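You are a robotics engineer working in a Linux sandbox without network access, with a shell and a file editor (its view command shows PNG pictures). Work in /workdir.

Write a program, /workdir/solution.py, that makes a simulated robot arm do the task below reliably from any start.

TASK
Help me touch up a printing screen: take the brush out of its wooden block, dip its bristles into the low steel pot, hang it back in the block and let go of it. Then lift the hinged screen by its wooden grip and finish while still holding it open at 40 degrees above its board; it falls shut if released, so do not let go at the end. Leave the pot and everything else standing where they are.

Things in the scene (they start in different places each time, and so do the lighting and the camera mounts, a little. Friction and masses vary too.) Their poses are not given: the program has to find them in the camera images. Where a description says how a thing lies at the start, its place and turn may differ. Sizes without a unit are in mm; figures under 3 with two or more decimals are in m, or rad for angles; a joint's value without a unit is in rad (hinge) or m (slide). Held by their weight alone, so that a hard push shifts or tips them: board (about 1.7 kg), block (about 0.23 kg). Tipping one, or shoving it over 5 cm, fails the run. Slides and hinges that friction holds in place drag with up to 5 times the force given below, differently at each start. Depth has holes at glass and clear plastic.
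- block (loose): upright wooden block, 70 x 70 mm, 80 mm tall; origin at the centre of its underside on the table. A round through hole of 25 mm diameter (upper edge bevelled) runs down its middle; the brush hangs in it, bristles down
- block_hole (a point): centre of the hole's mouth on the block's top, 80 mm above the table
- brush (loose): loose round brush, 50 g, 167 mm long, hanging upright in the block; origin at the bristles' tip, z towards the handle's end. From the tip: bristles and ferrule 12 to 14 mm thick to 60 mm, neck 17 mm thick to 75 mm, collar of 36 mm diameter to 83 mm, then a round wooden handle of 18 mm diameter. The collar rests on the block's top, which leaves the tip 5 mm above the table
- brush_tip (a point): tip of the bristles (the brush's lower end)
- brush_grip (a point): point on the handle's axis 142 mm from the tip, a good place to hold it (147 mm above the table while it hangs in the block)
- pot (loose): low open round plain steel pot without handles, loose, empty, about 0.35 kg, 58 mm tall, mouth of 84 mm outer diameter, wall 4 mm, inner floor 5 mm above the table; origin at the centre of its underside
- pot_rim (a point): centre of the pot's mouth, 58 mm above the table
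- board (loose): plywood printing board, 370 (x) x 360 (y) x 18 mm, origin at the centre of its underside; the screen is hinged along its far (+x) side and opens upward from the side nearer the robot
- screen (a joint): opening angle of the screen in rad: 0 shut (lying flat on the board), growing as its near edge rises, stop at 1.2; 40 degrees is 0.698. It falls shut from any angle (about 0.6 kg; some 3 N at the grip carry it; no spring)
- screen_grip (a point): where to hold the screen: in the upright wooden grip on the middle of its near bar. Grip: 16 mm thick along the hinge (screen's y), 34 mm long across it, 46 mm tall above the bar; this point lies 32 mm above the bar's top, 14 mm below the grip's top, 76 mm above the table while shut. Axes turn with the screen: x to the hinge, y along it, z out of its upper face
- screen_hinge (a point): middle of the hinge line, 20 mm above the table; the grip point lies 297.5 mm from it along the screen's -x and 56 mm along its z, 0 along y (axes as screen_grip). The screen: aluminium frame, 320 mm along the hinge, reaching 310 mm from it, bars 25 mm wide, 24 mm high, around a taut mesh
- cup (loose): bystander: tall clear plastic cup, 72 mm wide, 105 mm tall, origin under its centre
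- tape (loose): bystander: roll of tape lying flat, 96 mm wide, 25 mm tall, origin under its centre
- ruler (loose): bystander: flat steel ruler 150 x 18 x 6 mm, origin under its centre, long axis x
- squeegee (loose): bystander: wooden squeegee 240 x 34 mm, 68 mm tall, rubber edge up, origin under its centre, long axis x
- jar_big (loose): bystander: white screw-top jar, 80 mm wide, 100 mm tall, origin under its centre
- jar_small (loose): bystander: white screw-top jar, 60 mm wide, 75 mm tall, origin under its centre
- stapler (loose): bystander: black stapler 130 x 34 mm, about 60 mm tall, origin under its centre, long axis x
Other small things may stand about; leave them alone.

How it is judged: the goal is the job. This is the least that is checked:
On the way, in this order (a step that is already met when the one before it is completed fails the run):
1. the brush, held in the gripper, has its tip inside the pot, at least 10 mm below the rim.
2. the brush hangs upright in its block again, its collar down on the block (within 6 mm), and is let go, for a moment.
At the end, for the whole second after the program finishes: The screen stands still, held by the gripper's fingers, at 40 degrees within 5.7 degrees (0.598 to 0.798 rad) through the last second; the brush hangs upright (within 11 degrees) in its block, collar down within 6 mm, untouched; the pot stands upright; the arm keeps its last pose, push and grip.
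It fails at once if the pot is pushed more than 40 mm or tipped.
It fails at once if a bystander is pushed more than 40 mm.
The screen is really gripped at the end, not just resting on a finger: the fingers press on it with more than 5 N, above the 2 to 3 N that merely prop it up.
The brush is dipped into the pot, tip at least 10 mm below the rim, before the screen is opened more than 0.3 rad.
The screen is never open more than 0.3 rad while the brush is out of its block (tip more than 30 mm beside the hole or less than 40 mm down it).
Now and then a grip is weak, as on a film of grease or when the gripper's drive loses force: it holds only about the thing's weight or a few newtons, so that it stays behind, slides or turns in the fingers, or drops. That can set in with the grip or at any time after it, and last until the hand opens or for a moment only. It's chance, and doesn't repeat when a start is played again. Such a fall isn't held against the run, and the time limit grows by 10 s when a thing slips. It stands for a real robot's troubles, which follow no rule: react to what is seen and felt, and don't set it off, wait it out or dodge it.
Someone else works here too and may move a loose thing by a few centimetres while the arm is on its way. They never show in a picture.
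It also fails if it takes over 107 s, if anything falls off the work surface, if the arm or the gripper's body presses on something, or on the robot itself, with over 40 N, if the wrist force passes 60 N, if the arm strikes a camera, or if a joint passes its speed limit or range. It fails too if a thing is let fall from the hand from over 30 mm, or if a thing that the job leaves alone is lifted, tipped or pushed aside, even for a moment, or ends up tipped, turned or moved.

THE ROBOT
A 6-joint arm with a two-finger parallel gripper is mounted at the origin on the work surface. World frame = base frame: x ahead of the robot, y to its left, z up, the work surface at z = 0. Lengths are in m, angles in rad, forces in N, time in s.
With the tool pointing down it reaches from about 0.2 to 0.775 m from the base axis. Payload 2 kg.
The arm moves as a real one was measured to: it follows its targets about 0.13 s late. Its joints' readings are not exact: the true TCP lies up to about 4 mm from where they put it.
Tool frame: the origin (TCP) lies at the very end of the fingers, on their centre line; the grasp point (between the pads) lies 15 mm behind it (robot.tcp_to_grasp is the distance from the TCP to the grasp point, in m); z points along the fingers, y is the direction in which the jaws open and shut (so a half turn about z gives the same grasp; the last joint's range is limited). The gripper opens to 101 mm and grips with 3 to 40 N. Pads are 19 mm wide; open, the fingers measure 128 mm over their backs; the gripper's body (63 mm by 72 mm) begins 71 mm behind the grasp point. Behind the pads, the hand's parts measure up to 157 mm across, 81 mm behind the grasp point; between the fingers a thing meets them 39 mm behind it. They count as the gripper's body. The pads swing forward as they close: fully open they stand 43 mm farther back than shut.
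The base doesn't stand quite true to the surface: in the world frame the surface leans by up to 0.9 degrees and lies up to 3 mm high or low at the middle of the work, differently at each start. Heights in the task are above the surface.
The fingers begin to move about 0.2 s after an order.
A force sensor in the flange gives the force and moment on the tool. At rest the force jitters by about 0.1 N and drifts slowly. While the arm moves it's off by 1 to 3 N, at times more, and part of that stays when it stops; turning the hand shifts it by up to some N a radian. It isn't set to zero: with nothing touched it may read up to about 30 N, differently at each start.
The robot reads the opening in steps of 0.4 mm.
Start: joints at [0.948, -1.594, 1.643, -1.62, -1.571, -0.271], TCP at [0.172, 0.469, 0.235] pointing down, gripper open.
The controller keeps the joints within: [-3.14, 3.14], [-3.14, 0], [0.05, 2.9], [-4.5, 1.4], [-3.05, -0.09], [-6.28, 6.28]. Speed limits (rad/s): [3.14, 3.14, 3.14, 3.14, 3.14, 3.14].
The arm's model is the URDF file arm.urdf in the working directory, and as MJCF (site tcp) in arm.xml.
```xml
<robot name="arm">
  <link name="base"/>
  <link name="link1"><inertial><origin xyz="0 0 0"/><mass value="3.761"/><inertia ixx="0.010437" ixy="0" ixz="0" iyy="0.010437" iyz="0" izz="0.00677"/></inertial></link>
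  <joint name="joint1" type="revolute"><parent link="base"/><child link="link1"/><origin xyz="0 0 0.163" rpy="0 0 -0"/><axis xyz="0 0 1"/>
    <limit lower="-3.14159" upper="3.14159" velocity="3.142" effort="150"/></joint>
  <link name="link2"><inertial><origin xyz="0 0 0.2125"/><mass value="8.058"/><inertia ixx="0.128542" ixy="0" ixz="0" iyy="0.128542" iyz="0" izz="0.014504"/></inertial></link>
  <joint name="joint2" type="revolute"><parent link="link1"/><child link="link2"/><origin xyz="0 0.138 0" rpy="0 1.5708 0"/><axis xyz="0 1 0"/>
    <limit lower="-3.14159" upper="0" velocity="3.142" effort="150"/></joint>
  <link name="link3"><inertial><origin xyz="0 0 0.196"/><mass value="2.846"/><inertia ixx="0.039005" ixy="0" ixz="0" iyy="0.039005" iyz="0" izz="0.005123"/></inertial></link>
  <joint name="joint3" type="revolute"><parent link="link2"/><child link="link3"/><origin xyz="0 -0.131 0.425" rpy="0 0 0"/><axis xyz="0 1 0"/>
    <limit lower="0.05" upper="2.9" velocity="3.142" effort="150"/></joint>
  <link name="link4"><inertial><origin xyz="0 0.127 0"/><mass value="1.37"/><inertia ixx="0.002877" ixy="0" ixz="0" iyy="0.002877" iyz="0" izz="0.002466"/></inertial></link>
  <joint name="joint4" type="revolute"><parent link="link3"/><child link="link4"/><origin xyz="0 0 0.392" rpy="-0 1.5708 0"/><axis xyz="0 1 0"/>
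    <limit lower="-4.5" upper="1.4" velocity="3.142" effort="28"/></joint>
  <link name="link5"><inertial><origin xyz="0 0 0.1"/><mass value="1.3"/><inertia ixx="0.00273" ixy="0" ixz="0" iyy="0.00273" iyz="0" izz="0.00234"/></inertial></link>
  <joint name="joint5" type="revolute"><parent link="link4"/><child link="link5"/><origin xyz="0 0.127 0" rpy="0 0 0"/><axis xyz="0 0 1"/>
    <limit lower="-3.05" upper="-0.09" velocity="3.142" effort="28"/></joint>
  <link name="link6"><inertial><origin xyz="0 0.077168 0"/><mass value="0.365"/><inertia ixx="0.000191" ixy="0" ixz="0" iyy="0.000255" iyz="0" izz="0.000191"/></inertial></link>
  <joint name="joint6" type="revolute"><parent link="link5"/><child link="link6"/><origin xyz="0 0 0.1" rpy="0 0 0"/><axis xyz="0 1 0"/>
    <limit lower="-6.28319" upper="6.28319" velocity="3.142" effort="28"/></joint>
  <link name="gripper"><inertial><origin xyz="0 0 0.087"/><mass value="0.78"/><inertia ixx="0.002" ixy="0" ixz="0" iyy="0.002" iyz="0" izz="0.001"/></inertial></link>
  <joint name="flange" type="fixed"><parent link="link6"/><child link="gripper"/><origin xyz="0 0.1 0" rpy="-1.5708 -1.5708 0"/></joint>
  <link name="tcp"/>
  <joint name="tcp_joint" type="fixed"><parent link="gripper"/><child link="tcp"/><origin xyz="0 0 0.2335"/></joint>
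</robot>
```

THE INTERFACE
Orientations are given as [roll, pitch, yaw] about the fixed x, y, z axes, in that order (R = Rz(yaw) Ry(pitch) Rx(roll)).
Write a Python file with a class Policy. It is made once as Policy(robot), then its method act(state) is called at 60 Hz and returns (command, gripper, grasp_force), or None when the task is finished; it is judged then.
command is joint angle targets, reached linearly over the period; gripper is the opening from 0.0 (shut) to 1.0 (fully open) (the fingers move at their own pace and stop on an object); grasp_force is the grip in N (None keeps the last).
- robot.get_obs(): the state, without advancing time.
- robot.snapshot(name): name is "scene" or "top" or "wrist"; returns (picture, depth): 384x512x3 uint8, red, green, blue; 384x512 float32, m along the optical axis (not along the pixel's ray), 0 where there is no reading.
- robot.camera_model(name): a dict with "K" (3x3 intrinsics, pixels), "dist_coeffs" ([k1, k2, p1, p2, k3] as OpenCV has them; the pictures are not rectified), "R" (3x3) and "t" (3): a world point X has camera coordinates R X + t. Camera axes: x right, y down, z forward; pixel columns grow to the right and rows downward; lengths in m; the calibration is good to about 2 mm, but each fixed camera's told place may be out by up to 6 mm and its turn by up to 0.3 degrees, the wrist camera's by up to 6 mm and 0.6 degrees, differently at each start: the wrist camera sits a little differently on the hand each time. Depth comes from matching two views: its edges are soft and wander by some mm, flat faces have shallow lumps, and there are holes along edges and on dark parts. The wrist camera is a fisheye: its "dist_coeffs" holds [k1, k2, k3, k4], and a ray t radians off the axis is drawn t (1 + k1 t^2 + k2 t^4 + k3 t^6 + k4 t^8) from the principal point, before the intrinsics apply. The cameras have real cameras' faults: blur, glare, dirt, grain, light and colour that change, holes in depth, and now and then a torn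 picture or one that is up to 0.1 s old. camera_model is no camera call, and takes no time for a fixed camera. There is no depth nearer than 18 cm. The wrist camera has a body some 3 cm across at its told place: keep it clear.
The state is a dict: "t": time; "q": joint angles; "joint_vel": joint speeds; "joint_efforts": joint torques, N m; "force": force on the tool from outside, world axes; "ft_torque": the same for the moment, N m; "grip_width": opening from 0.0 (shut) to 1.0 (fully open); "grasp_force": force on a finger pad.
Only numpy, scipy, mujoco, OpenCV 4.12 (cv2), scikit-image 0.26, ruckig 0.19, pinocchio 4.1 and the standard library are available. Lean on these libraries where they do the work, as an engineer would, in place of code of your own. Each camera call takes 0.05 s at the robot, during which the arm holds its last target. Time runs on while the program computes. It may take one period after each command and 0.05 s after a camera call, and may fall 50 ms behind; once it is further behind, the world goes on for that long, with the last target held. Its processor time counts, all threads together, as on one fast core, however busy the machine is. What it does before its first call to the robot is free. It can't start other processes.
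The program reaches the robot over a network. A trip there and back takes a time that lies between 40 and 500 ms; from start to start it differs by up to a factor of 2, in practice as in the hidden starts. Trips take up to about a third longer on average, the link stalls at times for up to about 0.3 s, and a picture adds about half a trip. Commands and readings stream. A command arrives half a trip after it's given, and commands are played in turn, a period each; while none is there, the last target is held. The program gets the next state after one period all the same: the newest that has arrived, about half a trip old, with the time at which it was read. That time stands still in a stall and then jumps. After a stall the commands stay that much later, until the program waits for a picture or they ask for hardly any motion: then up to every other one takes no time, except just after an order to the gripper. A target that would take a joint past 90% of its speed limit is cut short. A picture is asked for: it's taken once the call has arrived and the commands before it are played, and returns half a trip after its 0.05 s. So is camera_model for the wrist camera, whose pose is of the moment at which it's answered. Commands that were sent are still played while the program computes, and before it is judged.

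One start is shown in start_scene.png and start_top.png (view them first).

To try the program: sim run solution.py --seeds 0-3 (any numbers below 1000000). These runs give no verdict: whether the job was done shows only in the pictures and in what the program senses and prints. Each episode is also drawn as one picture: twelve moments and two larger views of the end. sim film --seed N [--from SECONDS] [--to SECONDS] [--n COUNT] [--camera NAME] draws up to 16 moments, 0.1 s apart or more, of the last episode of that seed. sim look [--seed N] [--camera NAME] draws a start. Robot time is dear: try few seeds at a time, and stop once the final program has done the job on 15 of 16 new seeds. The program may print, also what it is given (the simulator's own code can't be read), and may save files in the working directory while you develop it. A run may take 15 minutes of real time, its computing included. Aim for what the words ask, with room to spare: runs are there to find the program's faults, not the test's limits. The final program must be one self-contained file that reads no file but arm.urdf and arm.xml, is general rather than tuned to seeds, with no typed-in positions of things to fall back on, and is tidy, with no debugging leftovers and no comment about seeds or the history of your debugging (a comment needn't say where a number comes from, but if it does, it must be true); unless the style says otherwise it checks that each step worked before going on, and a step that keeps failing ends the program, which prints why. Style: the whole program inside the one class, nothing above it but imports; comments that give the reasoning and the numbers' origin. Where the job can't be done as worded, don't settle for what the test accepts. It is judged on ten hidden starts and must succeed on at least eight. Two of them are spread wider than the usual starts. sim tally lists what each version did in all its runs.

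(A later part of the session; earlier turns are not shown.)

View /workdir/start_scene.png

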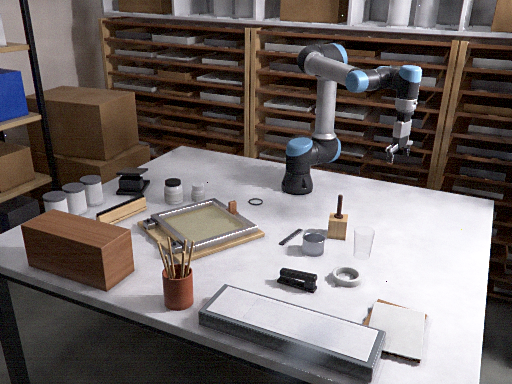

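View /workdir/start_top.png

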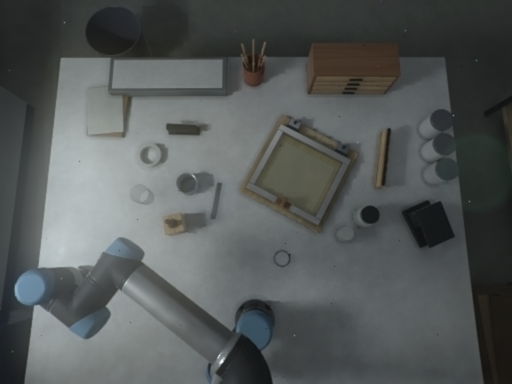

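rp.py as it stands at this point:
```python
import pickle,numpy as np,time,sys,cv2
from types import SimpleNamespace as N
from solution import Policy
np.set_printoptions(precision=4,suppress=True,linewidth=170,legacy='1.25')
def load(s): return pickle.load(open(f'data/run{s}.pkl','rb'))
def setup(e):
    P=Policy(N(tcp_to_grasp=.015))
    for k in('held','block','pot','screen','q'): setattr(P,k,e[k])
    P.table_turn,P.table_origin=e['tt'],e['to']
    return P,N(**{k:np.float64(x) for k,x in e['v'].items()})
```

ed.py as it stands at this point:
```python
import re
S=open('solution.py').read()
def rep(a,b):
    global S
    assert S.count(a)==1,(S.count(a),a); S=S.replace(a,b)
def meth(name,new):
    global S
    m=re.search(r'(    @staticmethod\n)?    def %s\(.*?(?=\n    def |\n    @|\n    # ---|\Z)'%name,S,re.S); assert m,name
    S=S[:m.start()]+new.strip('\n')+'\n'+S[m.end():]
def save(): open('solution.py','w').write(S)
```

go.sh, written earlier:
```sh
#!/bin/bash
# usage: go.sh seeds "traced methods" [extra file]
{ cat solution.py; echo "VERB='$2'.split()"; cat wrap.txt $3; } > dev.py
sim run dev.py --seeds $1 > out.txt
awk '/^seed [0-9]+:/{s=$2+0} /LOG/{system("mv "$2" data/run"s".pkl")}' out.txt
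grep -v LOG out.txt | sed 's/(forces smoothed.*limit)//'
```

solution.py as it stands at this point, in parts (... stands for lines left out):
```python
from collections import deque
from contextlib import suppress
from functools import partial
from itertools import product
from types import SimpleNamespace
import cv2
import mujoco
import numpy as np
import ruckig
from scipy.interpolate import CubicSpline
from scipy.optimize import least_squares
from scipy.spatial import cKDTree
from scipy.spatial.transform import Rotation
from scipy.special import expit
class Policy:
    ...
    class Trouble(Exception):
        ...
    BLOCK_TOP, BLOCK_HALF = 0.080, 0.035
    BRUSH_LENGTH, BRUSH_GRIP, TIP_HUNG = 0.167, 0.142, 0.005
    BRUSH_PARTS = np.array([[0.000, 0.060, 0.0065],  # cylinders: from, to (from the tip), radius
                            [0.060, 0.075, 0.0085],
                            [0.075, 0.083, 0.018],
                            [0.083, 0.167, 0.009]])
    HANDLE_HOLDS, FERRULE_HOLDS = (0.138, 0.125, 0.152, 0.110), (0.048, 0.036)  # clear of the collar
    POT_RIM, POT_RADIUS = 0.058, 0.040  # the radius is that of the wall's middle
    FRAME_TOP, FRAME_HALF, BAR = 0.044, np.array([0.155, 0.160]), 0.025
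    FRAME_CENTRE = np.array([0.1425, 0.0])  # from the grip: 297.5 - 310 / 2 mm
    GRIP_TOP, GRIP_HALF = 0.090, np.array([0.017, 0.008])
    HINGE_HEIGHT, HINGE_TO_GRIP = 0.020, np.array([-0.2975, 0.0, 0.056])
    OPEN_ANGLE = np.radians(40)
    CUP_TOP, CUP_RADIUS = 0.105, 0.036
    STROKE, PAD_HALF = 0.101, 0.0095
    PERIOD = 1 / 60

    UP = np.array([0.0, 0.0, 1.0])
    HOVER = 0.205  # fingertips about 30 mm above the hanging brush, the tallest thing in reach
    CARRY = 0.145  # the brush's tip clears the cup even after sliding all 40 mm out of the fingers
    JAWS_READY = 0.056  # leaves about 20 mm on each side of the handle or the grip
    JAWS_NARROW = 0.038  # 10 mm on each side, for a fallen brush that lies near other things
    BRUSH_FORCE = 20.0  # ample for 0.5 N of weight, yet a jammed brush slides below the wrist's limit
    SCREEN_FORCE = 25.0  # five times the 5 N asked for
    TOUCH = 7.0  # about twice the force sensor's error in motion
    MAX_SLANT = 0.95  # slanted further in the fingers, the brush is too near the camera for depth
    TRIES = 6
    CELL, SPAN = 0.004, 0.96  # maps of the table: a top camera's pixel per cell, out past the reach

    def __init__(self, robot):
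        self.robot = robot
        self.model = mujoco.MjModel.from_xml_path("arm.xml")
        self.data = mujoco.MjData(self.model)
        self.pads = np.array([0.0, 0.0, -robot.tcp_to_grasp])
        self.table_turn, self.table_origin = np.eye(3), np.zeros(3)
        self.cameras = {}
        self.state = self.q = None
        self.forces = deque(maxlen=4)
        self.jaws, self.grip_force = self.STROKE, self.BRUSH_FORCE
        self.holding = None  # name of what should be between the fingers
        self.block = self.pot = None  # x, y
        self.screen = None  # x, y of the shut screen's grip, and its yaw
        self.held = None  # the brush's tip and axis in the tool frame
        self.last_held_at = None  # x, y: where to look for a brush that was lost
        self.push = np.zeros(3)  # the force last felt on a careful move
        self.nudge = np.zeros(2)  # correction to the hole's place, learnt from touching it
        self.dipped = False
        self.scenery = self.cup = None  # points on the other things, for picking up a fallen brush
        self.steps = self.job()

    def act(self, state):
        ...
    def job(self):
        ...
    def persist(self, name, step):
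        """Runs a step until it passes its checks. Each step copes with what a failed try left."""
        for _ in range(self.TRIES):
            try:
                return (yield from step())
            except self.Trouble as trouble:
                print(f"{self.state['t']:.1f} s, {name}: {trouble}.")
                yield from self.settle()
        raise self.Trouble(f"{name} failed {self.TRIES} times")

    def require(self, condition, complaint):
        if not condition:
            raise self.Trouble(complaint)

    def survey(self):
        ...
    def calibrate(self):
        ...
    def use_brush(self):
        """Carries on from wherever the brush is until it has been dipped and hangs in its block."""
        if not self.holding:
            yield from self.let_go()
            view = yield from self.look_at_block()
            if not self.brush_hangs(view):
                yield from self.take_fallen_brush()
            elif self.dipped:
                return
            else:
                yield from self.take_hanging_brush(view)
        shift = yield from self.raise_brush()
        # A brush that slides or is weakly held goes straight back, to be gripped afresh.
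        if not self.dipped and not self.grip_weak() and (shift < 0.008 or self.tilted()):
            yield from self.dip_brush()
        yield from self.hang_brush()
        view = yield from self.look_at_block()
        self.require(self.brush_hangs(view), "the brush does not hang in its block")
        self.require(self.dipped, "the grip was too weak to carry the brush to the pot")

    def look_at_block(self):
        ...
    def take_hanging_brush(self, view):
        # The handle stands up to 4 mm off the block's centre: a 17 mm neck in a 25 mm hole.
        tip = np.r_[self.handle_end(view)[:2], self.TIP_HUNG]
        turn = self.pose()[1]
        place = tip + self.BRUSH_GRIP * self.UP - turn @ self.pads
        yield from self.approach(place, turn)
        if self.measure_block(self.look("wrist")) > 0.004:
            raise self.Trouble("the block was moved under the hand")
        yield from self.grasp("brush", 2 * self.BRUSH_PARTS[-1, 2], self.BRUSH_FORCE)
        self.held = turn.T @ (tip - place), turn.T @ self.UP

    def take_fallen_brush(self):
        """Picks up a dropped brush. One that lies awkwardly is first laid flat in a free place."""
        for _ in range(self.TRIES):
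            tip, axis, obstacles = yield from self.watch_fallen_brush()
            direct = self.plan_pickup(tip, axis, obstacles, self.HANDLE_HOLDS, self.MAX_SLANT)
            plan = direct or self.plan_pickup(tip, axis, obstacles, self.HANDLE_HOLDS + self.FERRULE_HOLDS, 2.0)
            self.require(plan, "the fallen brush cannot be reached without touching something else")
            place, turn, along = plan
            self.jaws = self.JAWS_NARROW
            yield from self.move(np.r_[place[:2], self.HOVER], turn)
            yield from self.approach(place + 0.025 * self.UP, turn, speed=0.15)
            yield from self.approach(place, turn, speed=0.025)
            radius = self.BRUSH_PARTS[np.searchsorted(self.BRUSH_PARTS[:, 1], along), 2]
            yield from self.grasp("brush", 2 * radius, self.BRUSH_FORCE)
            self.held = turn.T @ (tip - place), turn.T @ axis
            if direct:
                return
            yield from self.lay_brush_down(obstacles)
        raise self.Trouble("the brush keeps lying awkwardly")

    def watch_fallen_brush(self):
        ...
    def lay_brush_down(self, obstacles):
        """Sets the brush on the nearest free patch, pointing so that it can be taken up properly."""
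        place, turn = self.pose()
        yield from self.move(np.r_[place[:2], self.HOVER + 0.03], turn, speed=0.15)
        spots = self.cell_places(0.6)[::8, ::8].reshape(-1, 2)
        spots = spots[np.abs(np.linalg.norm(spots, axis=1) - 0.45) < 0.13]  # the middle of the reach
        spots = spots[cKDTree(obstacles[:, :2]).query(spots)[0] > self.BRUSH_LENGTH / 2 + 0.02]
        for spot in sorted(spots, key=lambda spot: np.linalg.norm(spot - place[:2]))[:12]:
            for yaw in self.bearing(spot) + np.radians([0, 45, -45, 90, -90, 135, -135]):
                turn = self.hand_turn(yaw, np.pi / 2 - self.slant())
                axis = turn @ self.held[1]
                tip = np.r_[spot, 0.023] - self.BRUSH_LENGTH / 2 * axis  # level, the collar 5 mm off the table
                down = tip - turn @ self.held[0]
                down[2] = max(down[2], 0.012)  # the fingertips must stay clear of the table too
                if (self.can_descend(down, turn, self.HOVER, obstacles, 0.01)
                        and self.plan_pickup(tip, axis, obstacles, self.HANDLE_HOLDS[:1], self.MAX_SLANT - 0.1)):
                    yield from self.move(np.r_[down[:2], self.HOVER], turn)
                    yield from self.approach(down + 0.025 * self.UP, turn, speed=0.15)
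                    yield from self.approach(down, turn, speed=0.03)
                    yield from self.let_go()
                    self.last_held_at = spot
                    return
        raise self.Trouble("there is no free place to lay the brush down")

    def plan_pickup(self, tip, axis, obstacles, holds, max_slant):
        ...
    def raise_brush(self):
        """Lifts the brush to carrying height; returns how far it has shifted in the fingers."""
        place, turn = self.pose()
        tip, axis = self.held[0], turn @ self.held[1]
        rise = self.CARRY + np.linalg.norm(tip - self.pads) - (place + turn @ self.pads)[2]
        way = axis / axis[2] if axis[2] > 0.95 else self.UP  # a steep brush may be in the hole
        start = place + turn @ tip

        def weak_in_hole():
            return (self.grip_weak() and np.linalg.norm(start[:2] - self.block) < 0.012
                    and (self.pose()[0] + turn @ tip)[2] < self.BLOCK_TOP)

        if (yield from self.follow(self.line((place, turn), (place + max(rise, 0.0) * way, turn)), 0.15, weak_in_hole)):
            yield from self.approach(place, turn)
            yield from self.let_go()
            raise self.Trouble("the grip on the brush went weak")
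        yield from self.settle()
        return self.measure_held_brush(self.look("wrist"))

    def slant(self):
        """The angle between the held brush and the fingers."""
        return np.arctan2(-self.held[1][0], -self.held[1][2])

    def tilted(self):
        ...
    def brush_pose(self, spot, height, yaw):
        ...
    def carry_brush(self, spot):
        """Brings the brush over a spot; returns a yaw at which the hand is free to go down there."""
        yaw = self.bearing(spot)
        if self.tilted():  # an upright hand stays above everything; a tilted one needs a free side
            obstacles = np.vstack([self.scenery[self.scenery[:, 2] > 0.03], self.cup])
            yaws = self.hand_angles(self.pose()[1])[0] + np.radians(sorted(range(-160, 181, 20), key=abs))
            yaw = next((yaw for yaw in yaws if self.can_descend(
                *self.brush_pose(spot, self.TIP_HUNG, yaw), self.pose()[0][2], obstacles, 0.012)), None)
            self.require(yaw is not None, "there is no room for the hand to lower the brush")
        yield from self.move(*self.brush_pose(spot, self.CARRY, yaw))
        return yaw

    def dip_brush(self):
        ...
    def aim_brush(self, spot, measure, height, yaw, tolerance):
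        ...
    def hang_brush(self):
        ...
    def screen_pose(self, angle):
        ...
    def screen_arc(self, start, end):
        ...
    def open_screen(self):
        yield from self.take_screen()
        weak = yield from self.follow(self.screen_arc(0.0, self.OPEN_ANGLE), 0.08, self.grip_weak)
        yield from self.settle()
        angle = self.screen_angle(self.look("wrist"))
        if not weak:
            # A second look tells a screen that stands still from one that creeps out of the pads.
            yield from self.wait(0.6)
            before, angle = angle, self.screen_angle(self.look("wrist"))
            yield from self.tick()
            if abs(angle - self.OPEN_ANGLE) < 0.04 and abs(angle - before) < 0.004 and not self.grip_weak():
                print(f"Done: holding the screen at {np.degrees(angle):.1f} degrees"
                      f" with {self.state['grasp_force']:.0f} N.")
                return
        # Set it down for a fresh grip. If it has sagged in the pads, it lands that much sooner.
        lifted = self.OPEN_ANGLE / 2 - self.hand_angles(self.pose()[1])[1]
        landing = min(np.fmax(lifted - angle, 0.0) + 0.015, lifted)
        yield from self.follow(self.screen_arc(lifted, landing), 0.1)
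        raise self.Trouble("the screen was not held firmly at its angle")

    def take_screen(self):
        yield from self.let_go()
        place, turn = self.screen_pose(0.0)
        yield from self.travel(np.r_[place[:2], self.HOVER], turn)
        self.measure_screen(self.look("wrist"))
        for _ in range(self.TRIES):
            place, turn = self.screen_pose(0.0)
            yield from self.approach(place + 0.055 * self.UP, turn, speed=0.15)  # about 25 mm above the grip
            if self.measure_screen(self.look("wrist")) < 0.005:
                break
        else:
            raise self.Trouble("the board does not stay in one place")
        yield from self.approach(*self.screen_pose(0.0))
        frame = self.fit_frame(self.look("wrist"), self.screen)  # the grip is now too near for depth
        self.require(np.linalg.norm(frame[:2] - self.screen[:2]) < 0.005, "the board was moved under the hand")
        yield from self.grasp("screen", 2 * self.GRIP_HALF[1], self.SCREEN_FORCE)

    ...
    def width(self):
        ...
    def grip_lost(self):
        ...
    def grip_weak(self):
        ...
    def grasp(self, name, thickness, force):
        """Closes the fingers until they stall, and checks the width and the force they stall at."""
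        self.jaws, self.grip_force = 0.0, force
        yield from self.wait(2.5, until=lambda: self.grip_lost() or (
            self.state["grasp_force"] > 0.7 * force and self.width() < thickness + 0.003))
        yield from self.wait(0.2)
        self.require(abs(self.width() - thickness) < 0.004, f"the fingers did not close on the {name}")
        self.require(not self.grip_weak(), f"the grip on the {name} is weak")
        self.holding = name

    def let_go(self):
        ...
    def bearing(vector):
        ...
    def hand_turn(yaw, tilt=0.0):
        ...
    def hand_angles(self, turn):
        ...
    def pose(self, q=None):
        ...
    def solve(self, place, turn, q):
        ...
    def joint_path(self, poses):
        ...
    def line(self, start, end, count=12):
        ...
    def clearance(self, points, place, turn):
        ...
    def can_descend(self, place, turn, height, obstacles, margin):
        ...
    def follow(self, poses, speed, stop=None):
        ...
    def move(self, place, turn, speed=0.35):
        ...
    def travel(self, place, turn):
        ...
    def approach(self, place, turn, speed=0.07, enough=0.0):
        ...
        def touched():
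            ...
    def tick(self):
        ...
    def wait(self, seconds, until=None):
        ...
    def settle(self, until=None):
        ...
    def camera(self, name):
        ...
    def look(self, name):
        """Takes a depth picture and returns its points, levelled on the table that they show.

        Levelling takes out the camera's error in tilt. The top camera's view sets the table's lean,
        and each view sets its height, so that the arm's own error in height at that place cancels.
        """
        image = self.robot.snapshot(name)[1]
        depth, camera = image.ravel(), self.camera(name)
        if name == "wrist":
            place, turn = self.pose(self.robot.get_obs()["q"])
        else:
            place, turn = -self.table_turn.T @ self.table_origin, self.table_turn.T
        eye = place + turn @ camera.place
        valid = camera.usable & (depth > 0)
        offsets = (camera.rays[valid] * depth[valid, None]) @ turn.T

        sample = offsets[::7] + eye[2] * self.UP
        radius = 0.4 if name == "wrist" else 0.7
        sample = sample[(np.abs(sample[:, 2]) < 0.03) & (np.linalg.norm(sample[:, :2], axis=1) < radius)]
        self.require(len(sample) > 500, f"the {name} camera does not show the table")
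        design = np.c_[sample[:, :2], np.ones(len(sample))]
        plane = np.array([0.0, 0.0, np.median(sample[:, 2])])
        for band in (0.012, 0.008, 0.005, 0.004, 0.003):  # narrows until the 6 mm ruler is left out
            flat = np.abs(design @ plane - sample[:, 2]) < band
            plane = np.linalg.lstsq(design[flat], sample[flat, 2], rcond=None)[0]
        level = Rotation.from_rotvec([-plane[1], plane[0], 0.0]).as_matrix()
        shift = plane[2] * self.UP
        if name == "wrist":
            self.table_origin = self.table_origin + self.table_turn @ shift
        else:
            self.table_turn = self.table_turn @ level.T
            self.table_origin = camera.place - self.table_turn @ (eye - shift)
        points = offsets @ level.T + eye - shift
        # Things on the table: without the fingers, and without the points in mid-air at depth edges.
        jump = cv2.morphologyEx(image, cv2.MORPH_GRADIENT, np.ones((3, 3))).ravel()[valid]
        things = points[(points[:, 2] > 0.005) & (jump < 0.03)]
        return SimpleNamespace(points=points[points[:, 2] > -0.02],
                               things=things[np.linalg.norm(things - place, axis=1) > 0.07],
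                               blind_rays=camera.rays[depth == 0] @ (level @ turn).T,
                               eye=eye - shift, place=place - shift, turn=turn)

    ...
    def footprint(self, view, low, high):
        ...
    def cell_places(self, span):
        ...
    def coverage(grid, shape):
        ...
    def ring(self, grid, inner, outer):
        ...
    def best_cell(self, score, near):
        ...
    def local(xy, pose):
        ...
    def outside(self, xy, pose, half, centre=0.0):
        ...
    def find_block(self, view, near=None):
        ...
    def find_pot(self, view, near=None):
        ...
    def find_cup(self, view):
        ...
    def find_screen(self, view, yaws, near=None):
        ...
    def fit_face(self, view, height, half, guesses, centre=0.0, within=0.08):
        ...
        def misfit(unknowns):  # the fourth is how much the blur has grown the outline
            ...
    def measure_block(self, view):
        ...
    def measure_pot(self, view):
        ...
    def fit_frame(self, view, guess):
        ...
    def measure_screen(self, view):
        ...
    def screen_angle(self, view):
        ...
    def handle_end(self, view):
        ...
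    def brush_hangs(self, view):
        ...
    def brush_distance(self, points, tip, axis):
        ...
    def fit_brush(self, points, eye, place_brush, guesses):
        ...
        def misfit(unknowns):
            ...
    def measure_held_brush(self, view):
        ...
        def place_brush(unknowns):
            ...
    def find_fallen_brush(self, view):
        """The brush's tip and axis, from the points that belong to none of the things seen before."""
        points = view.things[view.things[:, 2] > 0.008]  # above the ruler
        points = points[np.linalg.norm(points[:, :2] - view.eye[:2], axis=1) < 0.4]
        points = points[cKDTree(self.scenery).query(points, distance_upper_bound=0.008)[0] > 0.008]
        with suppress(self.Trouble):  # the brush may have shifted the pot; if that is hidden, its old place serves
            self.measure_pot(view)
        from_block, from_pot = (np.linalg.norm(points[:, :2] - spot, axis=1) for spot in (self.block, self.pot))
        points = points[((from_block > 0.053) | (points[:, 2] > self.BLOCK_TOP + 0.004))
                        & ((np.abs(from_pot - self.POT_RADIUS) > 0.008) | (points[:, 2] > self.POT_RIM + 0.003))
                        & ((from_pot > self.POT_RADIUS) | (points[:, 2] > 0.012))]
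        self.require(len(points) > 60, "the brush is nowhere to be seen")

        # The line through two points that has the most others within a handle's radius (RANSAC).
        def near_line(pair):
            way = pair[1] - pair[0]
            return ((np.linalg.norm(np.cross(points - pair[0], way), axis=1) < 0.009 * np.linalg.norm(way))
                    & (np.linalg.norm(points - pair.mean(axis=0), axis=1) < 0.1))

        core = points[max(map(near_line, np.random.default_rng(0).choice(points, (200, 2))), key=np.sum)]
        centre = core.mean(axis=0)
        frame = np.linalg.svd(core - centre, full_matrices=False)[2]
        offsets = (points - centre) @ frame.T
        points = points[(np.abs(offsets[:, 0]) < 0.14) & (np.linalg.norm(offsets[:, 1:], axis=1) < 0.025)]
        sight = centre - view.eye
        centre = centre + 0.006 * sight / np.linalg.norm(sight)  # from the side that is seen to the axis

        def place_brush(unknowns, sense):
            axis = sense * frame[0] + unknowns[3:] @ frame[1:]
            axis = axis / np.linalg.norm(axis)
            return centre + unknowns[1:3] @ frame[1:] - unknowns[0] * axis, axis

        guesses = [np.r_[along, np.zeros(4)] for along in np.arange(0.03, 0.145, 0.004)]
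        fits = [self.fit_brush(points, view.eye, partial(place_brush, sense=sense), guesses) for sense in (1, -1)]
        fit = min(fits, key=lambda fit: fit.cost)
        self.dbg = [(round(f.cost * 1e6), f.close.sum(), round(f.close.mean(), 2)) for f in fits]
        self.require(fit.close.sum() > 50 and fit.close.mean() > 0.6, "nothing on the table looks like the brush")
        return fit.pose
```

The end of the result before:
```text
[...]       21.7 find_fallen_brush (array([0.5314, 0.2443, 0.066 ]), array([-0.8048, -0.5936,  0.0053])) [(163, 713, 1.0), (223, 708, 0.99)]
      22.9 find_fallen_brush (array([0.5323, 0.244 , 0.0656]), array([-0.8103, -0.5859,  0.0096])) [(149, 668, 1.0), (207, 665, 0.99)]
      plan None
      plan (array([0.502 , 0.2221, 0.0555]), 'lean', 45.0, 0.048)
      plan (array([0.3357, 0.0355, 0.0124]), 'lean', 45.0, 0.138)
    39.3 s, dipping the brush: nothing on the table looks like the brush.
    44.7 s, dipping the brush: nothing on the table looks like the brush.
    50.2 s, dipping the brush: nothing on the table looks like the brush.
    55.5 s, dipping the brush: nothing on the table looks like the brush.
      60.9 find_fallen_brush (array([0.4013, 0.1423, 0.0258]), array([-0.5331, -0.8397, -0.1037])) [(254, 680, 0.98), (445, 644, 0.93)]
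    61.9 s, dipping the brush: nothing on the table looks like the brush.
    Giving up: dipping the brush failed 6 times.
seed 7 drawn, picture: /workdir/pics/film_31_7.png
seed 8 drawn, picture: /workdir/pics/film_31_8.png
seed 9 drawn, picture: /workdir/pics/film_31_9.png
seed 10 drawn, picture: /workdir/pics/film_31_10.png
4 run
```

```bash
cd /workdir; python - <<'E'
from rp import *
L,T=load(7);print(np.round(T[(T[:,0]>13.8)&(T[:,0]<17)][::5,:6],1));F=np.linalg.norm(T[:,1:4]-T[0,1:4],axis=1);print(T[F.argmax(),0])
I=[]
for s in(7,9,10):
    L,T=load(s);sc=[e['scenery'] for e in L if 'scenery' in e][0]
    e=[e for e in L if e['who']=='watch_fallen_brush'][-1];P,v=setup(e);P.scenery=sc
    fb=P.fit_brush;got=[]
    def f(p,*a):got.append(p);return fb(p,*a)
    P.fit_brush=f
    try:P.find_fallen_brush(v)
    except Exception as x:print(x,P.dbg)
    im=np.full((700,640,3),255,'uint8')
    for X,c in((v.things,(255,150,0)),(sc,(0,0,0)),(got[0],(0,0,255))):
        for p in X:cv2.circle(im,(int(480-p[1]*900),int(700-p[0]*900)),0,c,-1)
    I.append(im)
cv2.imwrite('m.png',np.hstack(I))
E
```

View /workdir/m.png

```text
[[ 13.8   1.5  -7.6   1.2  56.1   0. ]
 [ 13.9   1.9  -7.5   1.   48.8   0. ]
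 [ 14.    1.9  -7.5   1.1  39.2   0. ]
 [ 14.1   1.8  -7.4   1.2  29.7   0. ]
 [ 14.2   0.6  -7.8   6.5  17.2  14.3]
 [ 14.2   1.8  -7.7   2.1  17.2  17.4]
 [ 14.3   1.6  -7.9   1.9  17.2  17.4]
 [ 14.4   1.6  -7.8   2.2  17.2  17.4]
 [ 14.5   1.5  -7.9   1.9  17.2  17.4]
 [ 14.6   1.4  -7.8   2.2  17.2  17.4]
 [ 14.7   1.5  -7.7   1.7  17.2  17.4]
 [ 14.8   1.3  -7.4   0.4  17.2  17.4]
 [ 14.8   0.9  -7.3   0.   17.2  17.4]
 [ 14.9   2.   -6.5   1.4  17.6   4.1]
 [ 15.    1.2  -8.1   0.5  18.    3.6]
 [ 15.1   2.4  -7.5   0.2  16.9  23.6]
 [ 15.2   2.3  -6.7   0.   16.9  23.6]
 [ 15.2   2.3  -7.3   1.   16.9  23.6]
 [ 15.3   2.1  -7.7   0.6  16.9  23.6]
 [ 15.4   1.5  -6.6  -0.1  16.9  23.6]
 [ 15.5   1.4  -6.8   0.7  16.9  23.6]
 [ 15.6   0.8  -7.7  -0.3  16.9  23.6]
 [ 15.7   1.   -8.2   0.3  16.9  23.6]
 [ 15.8   1.8  -7.3   0.1  16.9  23.6]
 [ 15.8   2.2  -7.4  -0.3  16.9  23.6]
 [ 15.9   2.   -7.2   0.1  16.9  23.6]
 [ 16.    0.7  -6.9   0.8  16.9  23.6]
 [ 16.1  -7.9 -10.1  38.5  16.9  27.6]
 [ 16.2  -8.8  -9.4  45.1  16.9  27.1]
 [ 16.3  -9.   -9.6  45.6  16.9  27. ]
 [ 16.3  -9.5  -9.7  45.7  16.9  26.9]
 [ 16.4  -8.2  -9.6  43.2  16.9  26.8]
 [ 16.5  -3.2  -8.4  23.3  16.9  24.5]
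 [ 16.6   1.6  -7.2  -0.8  16.9  22.1]
 [ 16.7   2.6  -6.7  -0.2  16.9  22.1]
 [ 16.7   2.7  -7.1  -0.5  16.9  22.1]
 [ 16.8   0.7  -7.1  -0.5  16.9  22.1]
 [ 16.9   0.4  -7.3  -0.3  16.9  22.1]]
16.3
nothing on the table looks like the brush [(4286, 630, 0.39), (3980, 669, 0.41)]
nothing on the table looks like the brush [(8444, 798, 0.3), (8131, 847, 0.32)]
nothing on the table looks like the brush [(3076, 514, 0.5), (3154, 493, 0.48)]
```

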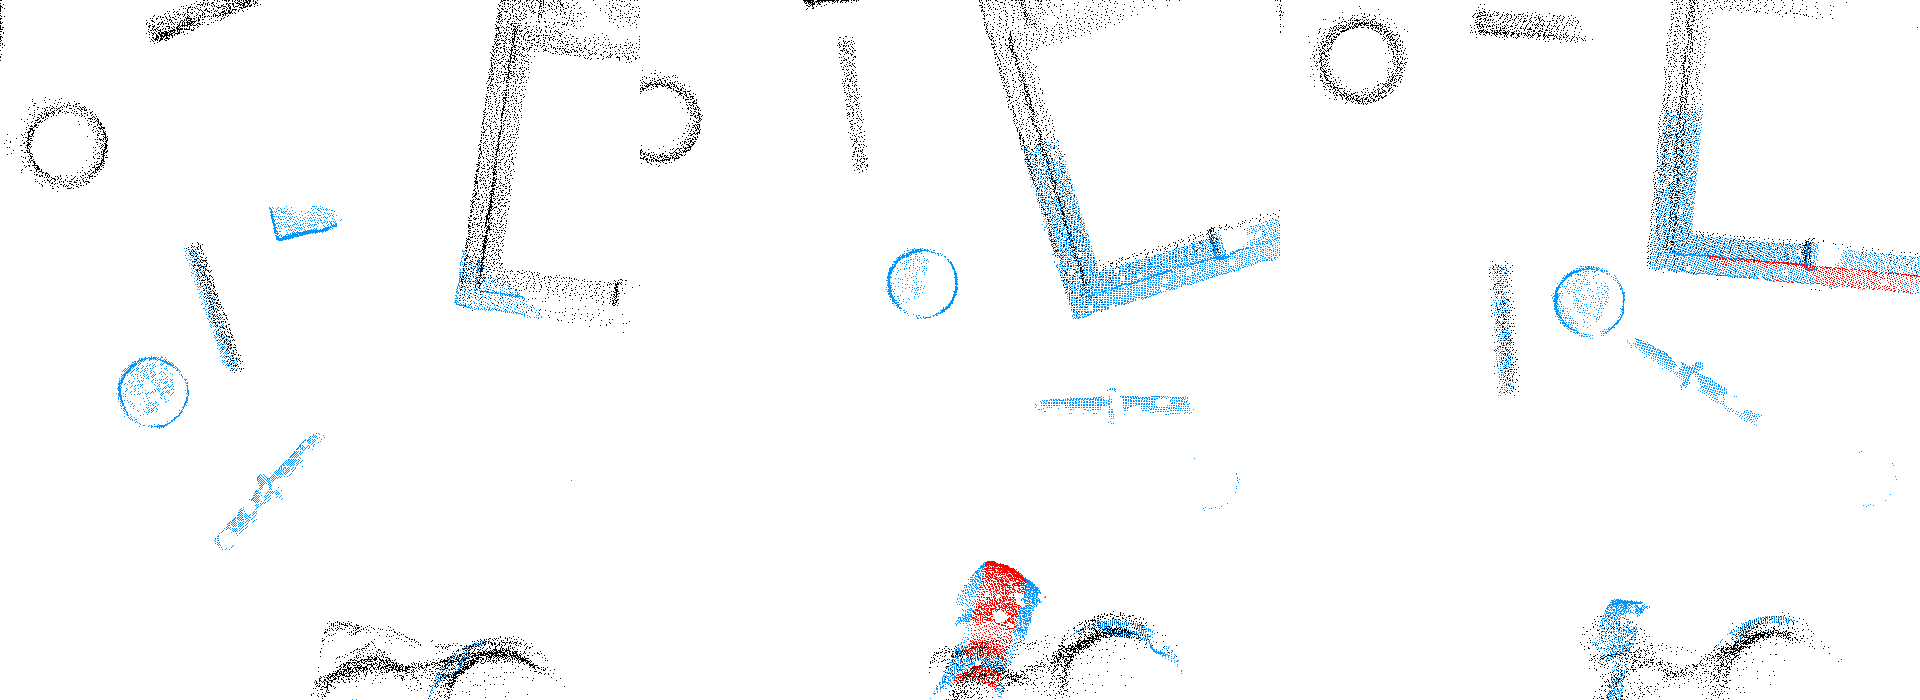

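```bash
cd /workdir; cat > e6.py <<'E'
from ed import *
rep("""BRUSH_FORCE = 20.0  # ample for 0.5 N of weight, yet a jammed brush slides below the wrist's limit
    SCREEN_FORCE = 25.0  # five times the 5 N asked for""","""LIGHT_GRIP = 12.0  # ample for the upright brush's 0.5 N, yet a jammed brush slides well below 60 N
    FIRM_GRIP = 20.0  # for a brush held out sideways, and for the screen: four times the 5 N asked for""")
rep("2 * radius, self.BRUSH_FORCE","2 * radius, self.FIRM_GRIP");rep("self.SCREEN_FORCE","self.FIRM_GRIP")
import ed; ed.S=ed.S.replace("BRUSH_FORCE","LIGHT_GRIP")
rep("""self.CARRY, yaw))
        return yaw""","""self.CARRY, yaw))
        self.grip_force = self.LIGHT_GRIP
        return yaw""")
rep("""        yield from self.approach(place, turn)
        if self.measure_block(self.look("wrist")) > 0.004:
            raise self.Trouble("the block was moved under the hand")
""","""        # Look again before the open fingers, some 10 mm behind the TCP, pass the handle's end.
        for height in (self.TIP_HUNG + self.BRUSH_LENGTH + 0.003, place[2]):
            yield from self.approach(np.r_[place[:2], height], turn)
            self.require(self.measure_block(self.look("wrist")) < 0.004, "the block was moved under the hand")
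""")
rep("""            yield from self.approach(place, turn)
            yield from self.let_go()
""","""            yield from self.settle()
            with suppress(self.Trouble):  # a brush too low to be measured is already back on its block
                self.measure_held_brush(self.look("wrist"))
                hand = self.pose()[0]
                gap = (hand + turn @ self.held[0])[2] - start[2]
                yield from self.approach(hand - max(gap - 0.004, 0.0) * way, turn, speed=0.05)
            yield from self.let_go()
""")
rep("place + 0.055 * self.UP, turn, speed=0.15)  # about 25 mm above the grip","place + 0.036 * self.UP, turn, speed=0.15)  # just above the grip's top")
rep("0.0) + 0.015, lifted)","0.0) + 0.025, lifted)  # 0.025 rad is 7 mm at the grip")
rep("""        yield from self.wait(2.5, until=lambda: self.grip_lost() or (
            self.state["grasp_force"] > 0.7 * force and self.width() < thickness + 0.003))
        yield from self.wait(0.2)""","""        yield from self.wait(2.0, until=lambda: self.width() < thickness + 0.003)
        yield from self.wait(0.6, until=lambda: not self.grip_weak())
        yield from self.wait(0.2)""")
rep("""        # Things on the table: without the fingers, and without the points in mid-air at depth edges.
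""","""        # Things on the table: without the robot's shoulder and fingers, or mid-air points at depth edges.
""")
rep("""        things = points[(points[:, 2] > 0.005) & (jump < 0.03)]
""","""        things = points[(points[:, 2] > 0.005) & (points[:, 2] < 0.22) & (jump < 0.03)]
        things = things[(np.linalg.norm(things[:, :2], axis=1) > 0.25) | (things[:, 2] < 0.08)]
""")
S=ed.S; i=S.index('        self.require(len(points) > 60, "the brush is nowhere')
ed.S=S[:i]+'''        # Things that were moved or hidden before are new as well, so try several lines in turn.
        for _ in range(self.TRIES):
            if len(points) < 60:
                break
            fit, used = self.fit_brush_on_line(points, view.eye)
            if fit.close.sum() > 120 and fit.close.mean() > 0.8:
                along = (points[used][fit.close] - fit.pose[0]) @ fit.pose[1]
                if np.ptp(along) > self.BRUSH_LENGTH / 2:
                    return fit.pose
            points = points[~used]
        raise self.Trouble("nothing on the table looks like the brush")

    def fit_brush_on_line(self, points, eye):
        """Fits the brush, either way round, on the fullest line (RANSAC); also returns the points used."""
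        def near_line(pair):
            way = pair[1] - pair[0]
            return ((np.linalg.norm(np.cross(points - pair[0], way), axis=1) < 0.009 * np.linalg.norm(way))
                    & (np.linalg.norm(points - pair[0], axis=1) < self.BRUSH_LENGTH))

        core = points[max(map(near_line, np.random.default_rng(0).choice(points, (200, 2))), key=np.sum)]
        centre = core.mean(axis=0)
        frame = np.linalg.svd((core - centre).T @ (core - centre))[2]
        offsets = (points - centre) @ frame.T
        used = (np.abs(offsets[:, 0]) < 0.14) & (np.linalg.norm(offsets[:, 1:], axis=1) < 0.025)
        centre += 0.006 * (centre - eye) / np.linalg.norm(centre - eye)  # from the side that is seen to the axis

        def place_brush(unknowns, sense):
            axis = sense * frame[0] + unknowns[3:] @ frame[1:]
            axis = axis / np.linalg.norm(axis)
            return centre + unknowns[1:3] @ frame[1:] - unknowns[0] * axis, axis

        guesses = [np.r_[along, np.zeros(4)] for along in np.arange(0.03, 0.145, 0.004)]
        fits = [self.fit_brush(points[used], eye, partial(place_brush, sense=sense), guesses) for sense in (1, -1)]
        return min(fits, key=lambda fit: fit.cost), used
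'''
rep("""                if (self.can_descend(down, turn, self.HOVER, obstacles, 0.01)
                        and self.plan_pickup(tip, axis, obstacles, self.HANDLE_HOLDS[:1], self.MAX_SLANT - 0.1)):
""","""                roll = np.r_[0.025 * spot / np.linalg.norm(spot), 0.0]  # it may settle a little nearer or farther
                if self.can_descend(down, turn, self.HOVER, obstacles, 0.01) and all(
                        self.plan_pickup(rest, axis, obstacles, self.HANDLE_HOLDS[:1], self.MAX_SLANT)
                        for rest in (tip - roll, tip + roll)):
""")
rep("""        if not self.holding:
            yield from self.let_go()
""","""        if not self.holding:
            yield from self.let_go()
""")
rep("[:12]:","[:25]:")
save()
E
python e6.py; python - <<'E'
from rp import *
for s in(7,8,9,10):
    L,T=load(s);sc=[e['scenery'] for e in L if 'scenery' in e][0]
    for e in L:
      if e['who']=='watch_fallen_brush':
        P,v=setup(e);P.scenery=sc;t=time.process_time();v.things=v.things[(v.things[:,2]<.22)&((np.linalg.norm(v.things[:,:2],axis=1)>.25)|(v.things[:,2]<.08))]
        try:print(s,*P.find_fallen_brush(v),round(time.process_time()-t,2))
        except P.Trouble as x:print(x)
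E
./go.sh 7,9,10,12 "" inj.txt | cut -c1-220 | uniq
```

```text
7 [0.3893 0.2755 0.1201] [-0.3331  0.6813 -0.6518] 0.13
7 [0.3891 0.2752 0.1201] [-0.3361  0.6814 -0.6502] 0.13
7 [0.3745 0.1845 0.0259] [-0.9788  0.1765 -0.1038] 0.13
7 [0.3749 0.1845 0.0258] [-0.9796  0.173  -0.102 ] 0.14
7 [0.2948 0.1807 0.0263] [-0.7469  0.6561 -0.1076] 0.15
7 [0.2957 0.1808 0.0259] [-0.7509  0.6523 -0.103 ] 0.13
7 [0.295  0.1813 0.0258] [-0.7499  0.6534 -0.1034] 0.13
7 [0.2956 0.1809 0.026 ] [-0.7508  0.6524 -0.1032] 0.13
8 [0.6293 0.4142 0.0261] [ 0.2357 -0.9661 -0.1053] 0.13
8 [0.6291 0.4128 0.026 ] [ 0.2399 -0.9651 -0.105 ] 0.16
8 [0.6269 0.4125 0.026 ] [ 0.2447 -0.964  -0.1045] 0.15
8 [0.6271 0.4127 0.0262] [ 0.2427 -0.9641 -0.108 ] 0.15
9 [0.3479 0.194  0.0264] [ 0.5816 -0.8064 -0.1072] 0.13
9 [0.3469 0.1952 0.0256] [ 0.5819 -0.8071 -0.0995] 0.26
9 [0.3295 0.088  0.026 ] [-0.0091 -0.9945 -0.1043] 0.38
9 [0.3289 0.088  0.0262] [-0.0053 -0.9943 -0.1063] 0.34
9 [0.3297 0.0879 0.0261] [-0.0118 -0.9945 -0.1041] 0.33
9 [0.3295 0.0882 0.0259] [-0.0107 -0.9946 -0.1028] 0.33
9 [0.3288 0.0876 0.026 ] [-0.0049 -0.9946 -0.1033] 0.33
10 [0.5314 0.2443 0.066 ] [-0.8048 -0.5936  0.0053] 0.16
10 [0.5323 0.244  0.0656] [-0.8103 -0.586   0.0096] 0.14
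10 [0.4014 0.1428 0.0256] [-0.5329 -0.84   -0.1018] 0.3
10 [0.4014 0.1423 0.0259] [-0.5345 -0.8387 -0.1049] 0.3
10 [0.4014 0.1426 0.026 ] [-0.5315 -0.8405 -0.105 ] 0.25
10 [0.4013 0.1425 0.0262] [-0.5319 -0.8399 -0.1074] 0.24
10 [0.4014 0.1423 0.0258] [-0.5331 -0.8396 -0.1037] 0.29
10 [0.4011 0.1425 0.0258] [-0.5298 -0.8419 -0.1025] 0.29
seed 7: ran (65.43 s, 2.5 s of it while the program computed)
  peaks : {'wrist_N': 6.01, 'joint_speed': 0.51}
  printed:
    DROP 0.3 17.8917
    18.7 s, dipping the brush: the brush slipped out of the fingers.
      23.7 find_fallen_brush (array([0.3579, 0.1716, 0.0261]), array([-0.6354,  0.7649, -0.1058])) 
      25.4 find_fallen_brush (array([0.3573, 0.1728, 0.0259]), array([-0.6447,  0.7576, -0.1023])) 
      plan (array([0.2697, 0.2758, 0.0097]), 'lean', 45.0, 0.138)
    Done: holding the screen at 39.8 degrees with 19 N.
seed 9: ran (86.89 s, 4.24 s of it while the program computed)
  peaks : {'wrist_N': 5.31, 'joint_speed': 0.51}; upsets: ['board was moved 22 mm at 76.7 s']
  printed:
    DROP 0.6 16.85
    17.7 s, dipping the brush: the brush slipped out of the fingers.
      22.1 find_fallen_brush (array([0.4315, 0.1577, 0.0261]), array([-0.9511, -0.2904, -0.1055])) 
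      23.8 find_fallen_brush (array([0.4314, 0.1588, 0.0262]), array([-0.9522, -0.2865, -0.106 ])) 
      plan None
      plan (array([0.3295, 0.1282, 0.0062]), 'lean', 20.0, 0.11)
      plan None
      plan (array([0.3117, 0.3231, 0.0124]), 'lean', 45.0, 0.138)
      plan (array([0.3488, 0.3566, 0.0124]), 'lean', 45.0, 0.138)
      43.8 find_fallen_brush (array([0.3234, 0.2143, 0.0261]), array([ 0.0565,  0.9928, -0.106 ])) 
      44.6 find_fallen_brush (array([0.3238, 0.2144, 0.0258]), array([ 0.0522,  0.9934, -0.1025])) 
      plan (array([0.3309, 0.3496, 0.0097]), 'lean', 45.0, 0.138)
    Done: holding the screen at 39.7 degrees with 18 N.
seed 10: ran (69.29 s, 2.72 s of it while the program computed)
  peaks : {'wrist_N': 5.1, 'joint_speed': 0.51}
  printed:
    16.3 s, dipping the brush: the grip on the brush went weak.
    DROP 0.45 24.5917
    25.3 s, dipping the brush: the brush slipped out of the fingers.
      30.1 find_fallen_brush (array([0.4811, 0.254 , 0.0638]), array([-0.3604, -0.9324,  0.0258])) 
      31.2 find_fallen_brush (array([0.4812, 0.2548, 0.064 ]), array([-0.3564, -0.934 ,  0.0235])) 
      plan (array([0.4358, 0.1358, 0.0566]), 'lean', 45.0, 0.138)
    Done: holding the screen at 39.8 degrees with 18 N.
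seed 12: ran (103.44 s, 3.14 s of it while the program computed)
  peaks : {'wrist_N': 6.21, 'joint_speed': 0.51}
  printed:
    DROP 0.45 18.0583
    18.9 s, dipping the brush: the brush slipped out of the fingers.
      23.3 find_fallen_brush (array([0.3781, 0.2244, 0.0263]), array([-0.8665, -0.4877, -0.1067])) 
      25.0 find_fallen_brush (array([0.3782, 0.2242, 0.0257]), array([-0.8691, -0.484 , -0.1021])) 
      plan None
      plan (array([0.341 , 0.2035, 0.0067]), 'lean', 20.0, 0.048)
      plan None
      plan (array([0.2706, 0.1499, 0.0124]), 'lean', 45.0, 0.138)
      plan (array([0.3104, 0.1801, 0.0124]), 'lean', 45.0, 0.138)
      42.7 find_fallen_brush (array([0.2164, 0.2609, 0.026 ]), array([ 0.6076, -0.7875, -0.1036])) 
      43.9 find_fallen_brush (array([0.216 , 0.2614, 0.0264]), array([ 0.6078, -0.787 , -0.1064])) 
      plan None
      plan (array([0.2985, 0.1545, 0.0084]), 'lean', 35.0, 0.138)
      plan None
      plan (array([0.3174, 0.0546, 0.0124]), 'lean', 45.0, 0.138)
      plan (array([0.3651, 0.0697, 0.0124]), 'lean', 45.0, 0.138)
      61.8 find_fallen_brush (array([0.303 , 0.18  , 0.0268]), array([ 0.3033, -0.9464, -0.1108])) 
      62.9 find_fallen_brush (array([0.3031, 0.1799, 0.0264]), array([ 0.3033, -0.9469, -0.1071])) 
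      plan (array([0.3444, 0.0511, 0.0097]), 'lean', 45.0, 0.138)
    Done: holding the screen at 39.9 degrees with 18 N.
seed 7 drawn, picture: /workdir/pics/film_35_7.png
seed 9 drawn, picture: /workdir/pics/film_35_9.png
seed 10 drawn, picture: /workdir/pics/film_35_10.png
seed 12 drawn, picture: /workdir/pics/film_35_12.png
4 run
```

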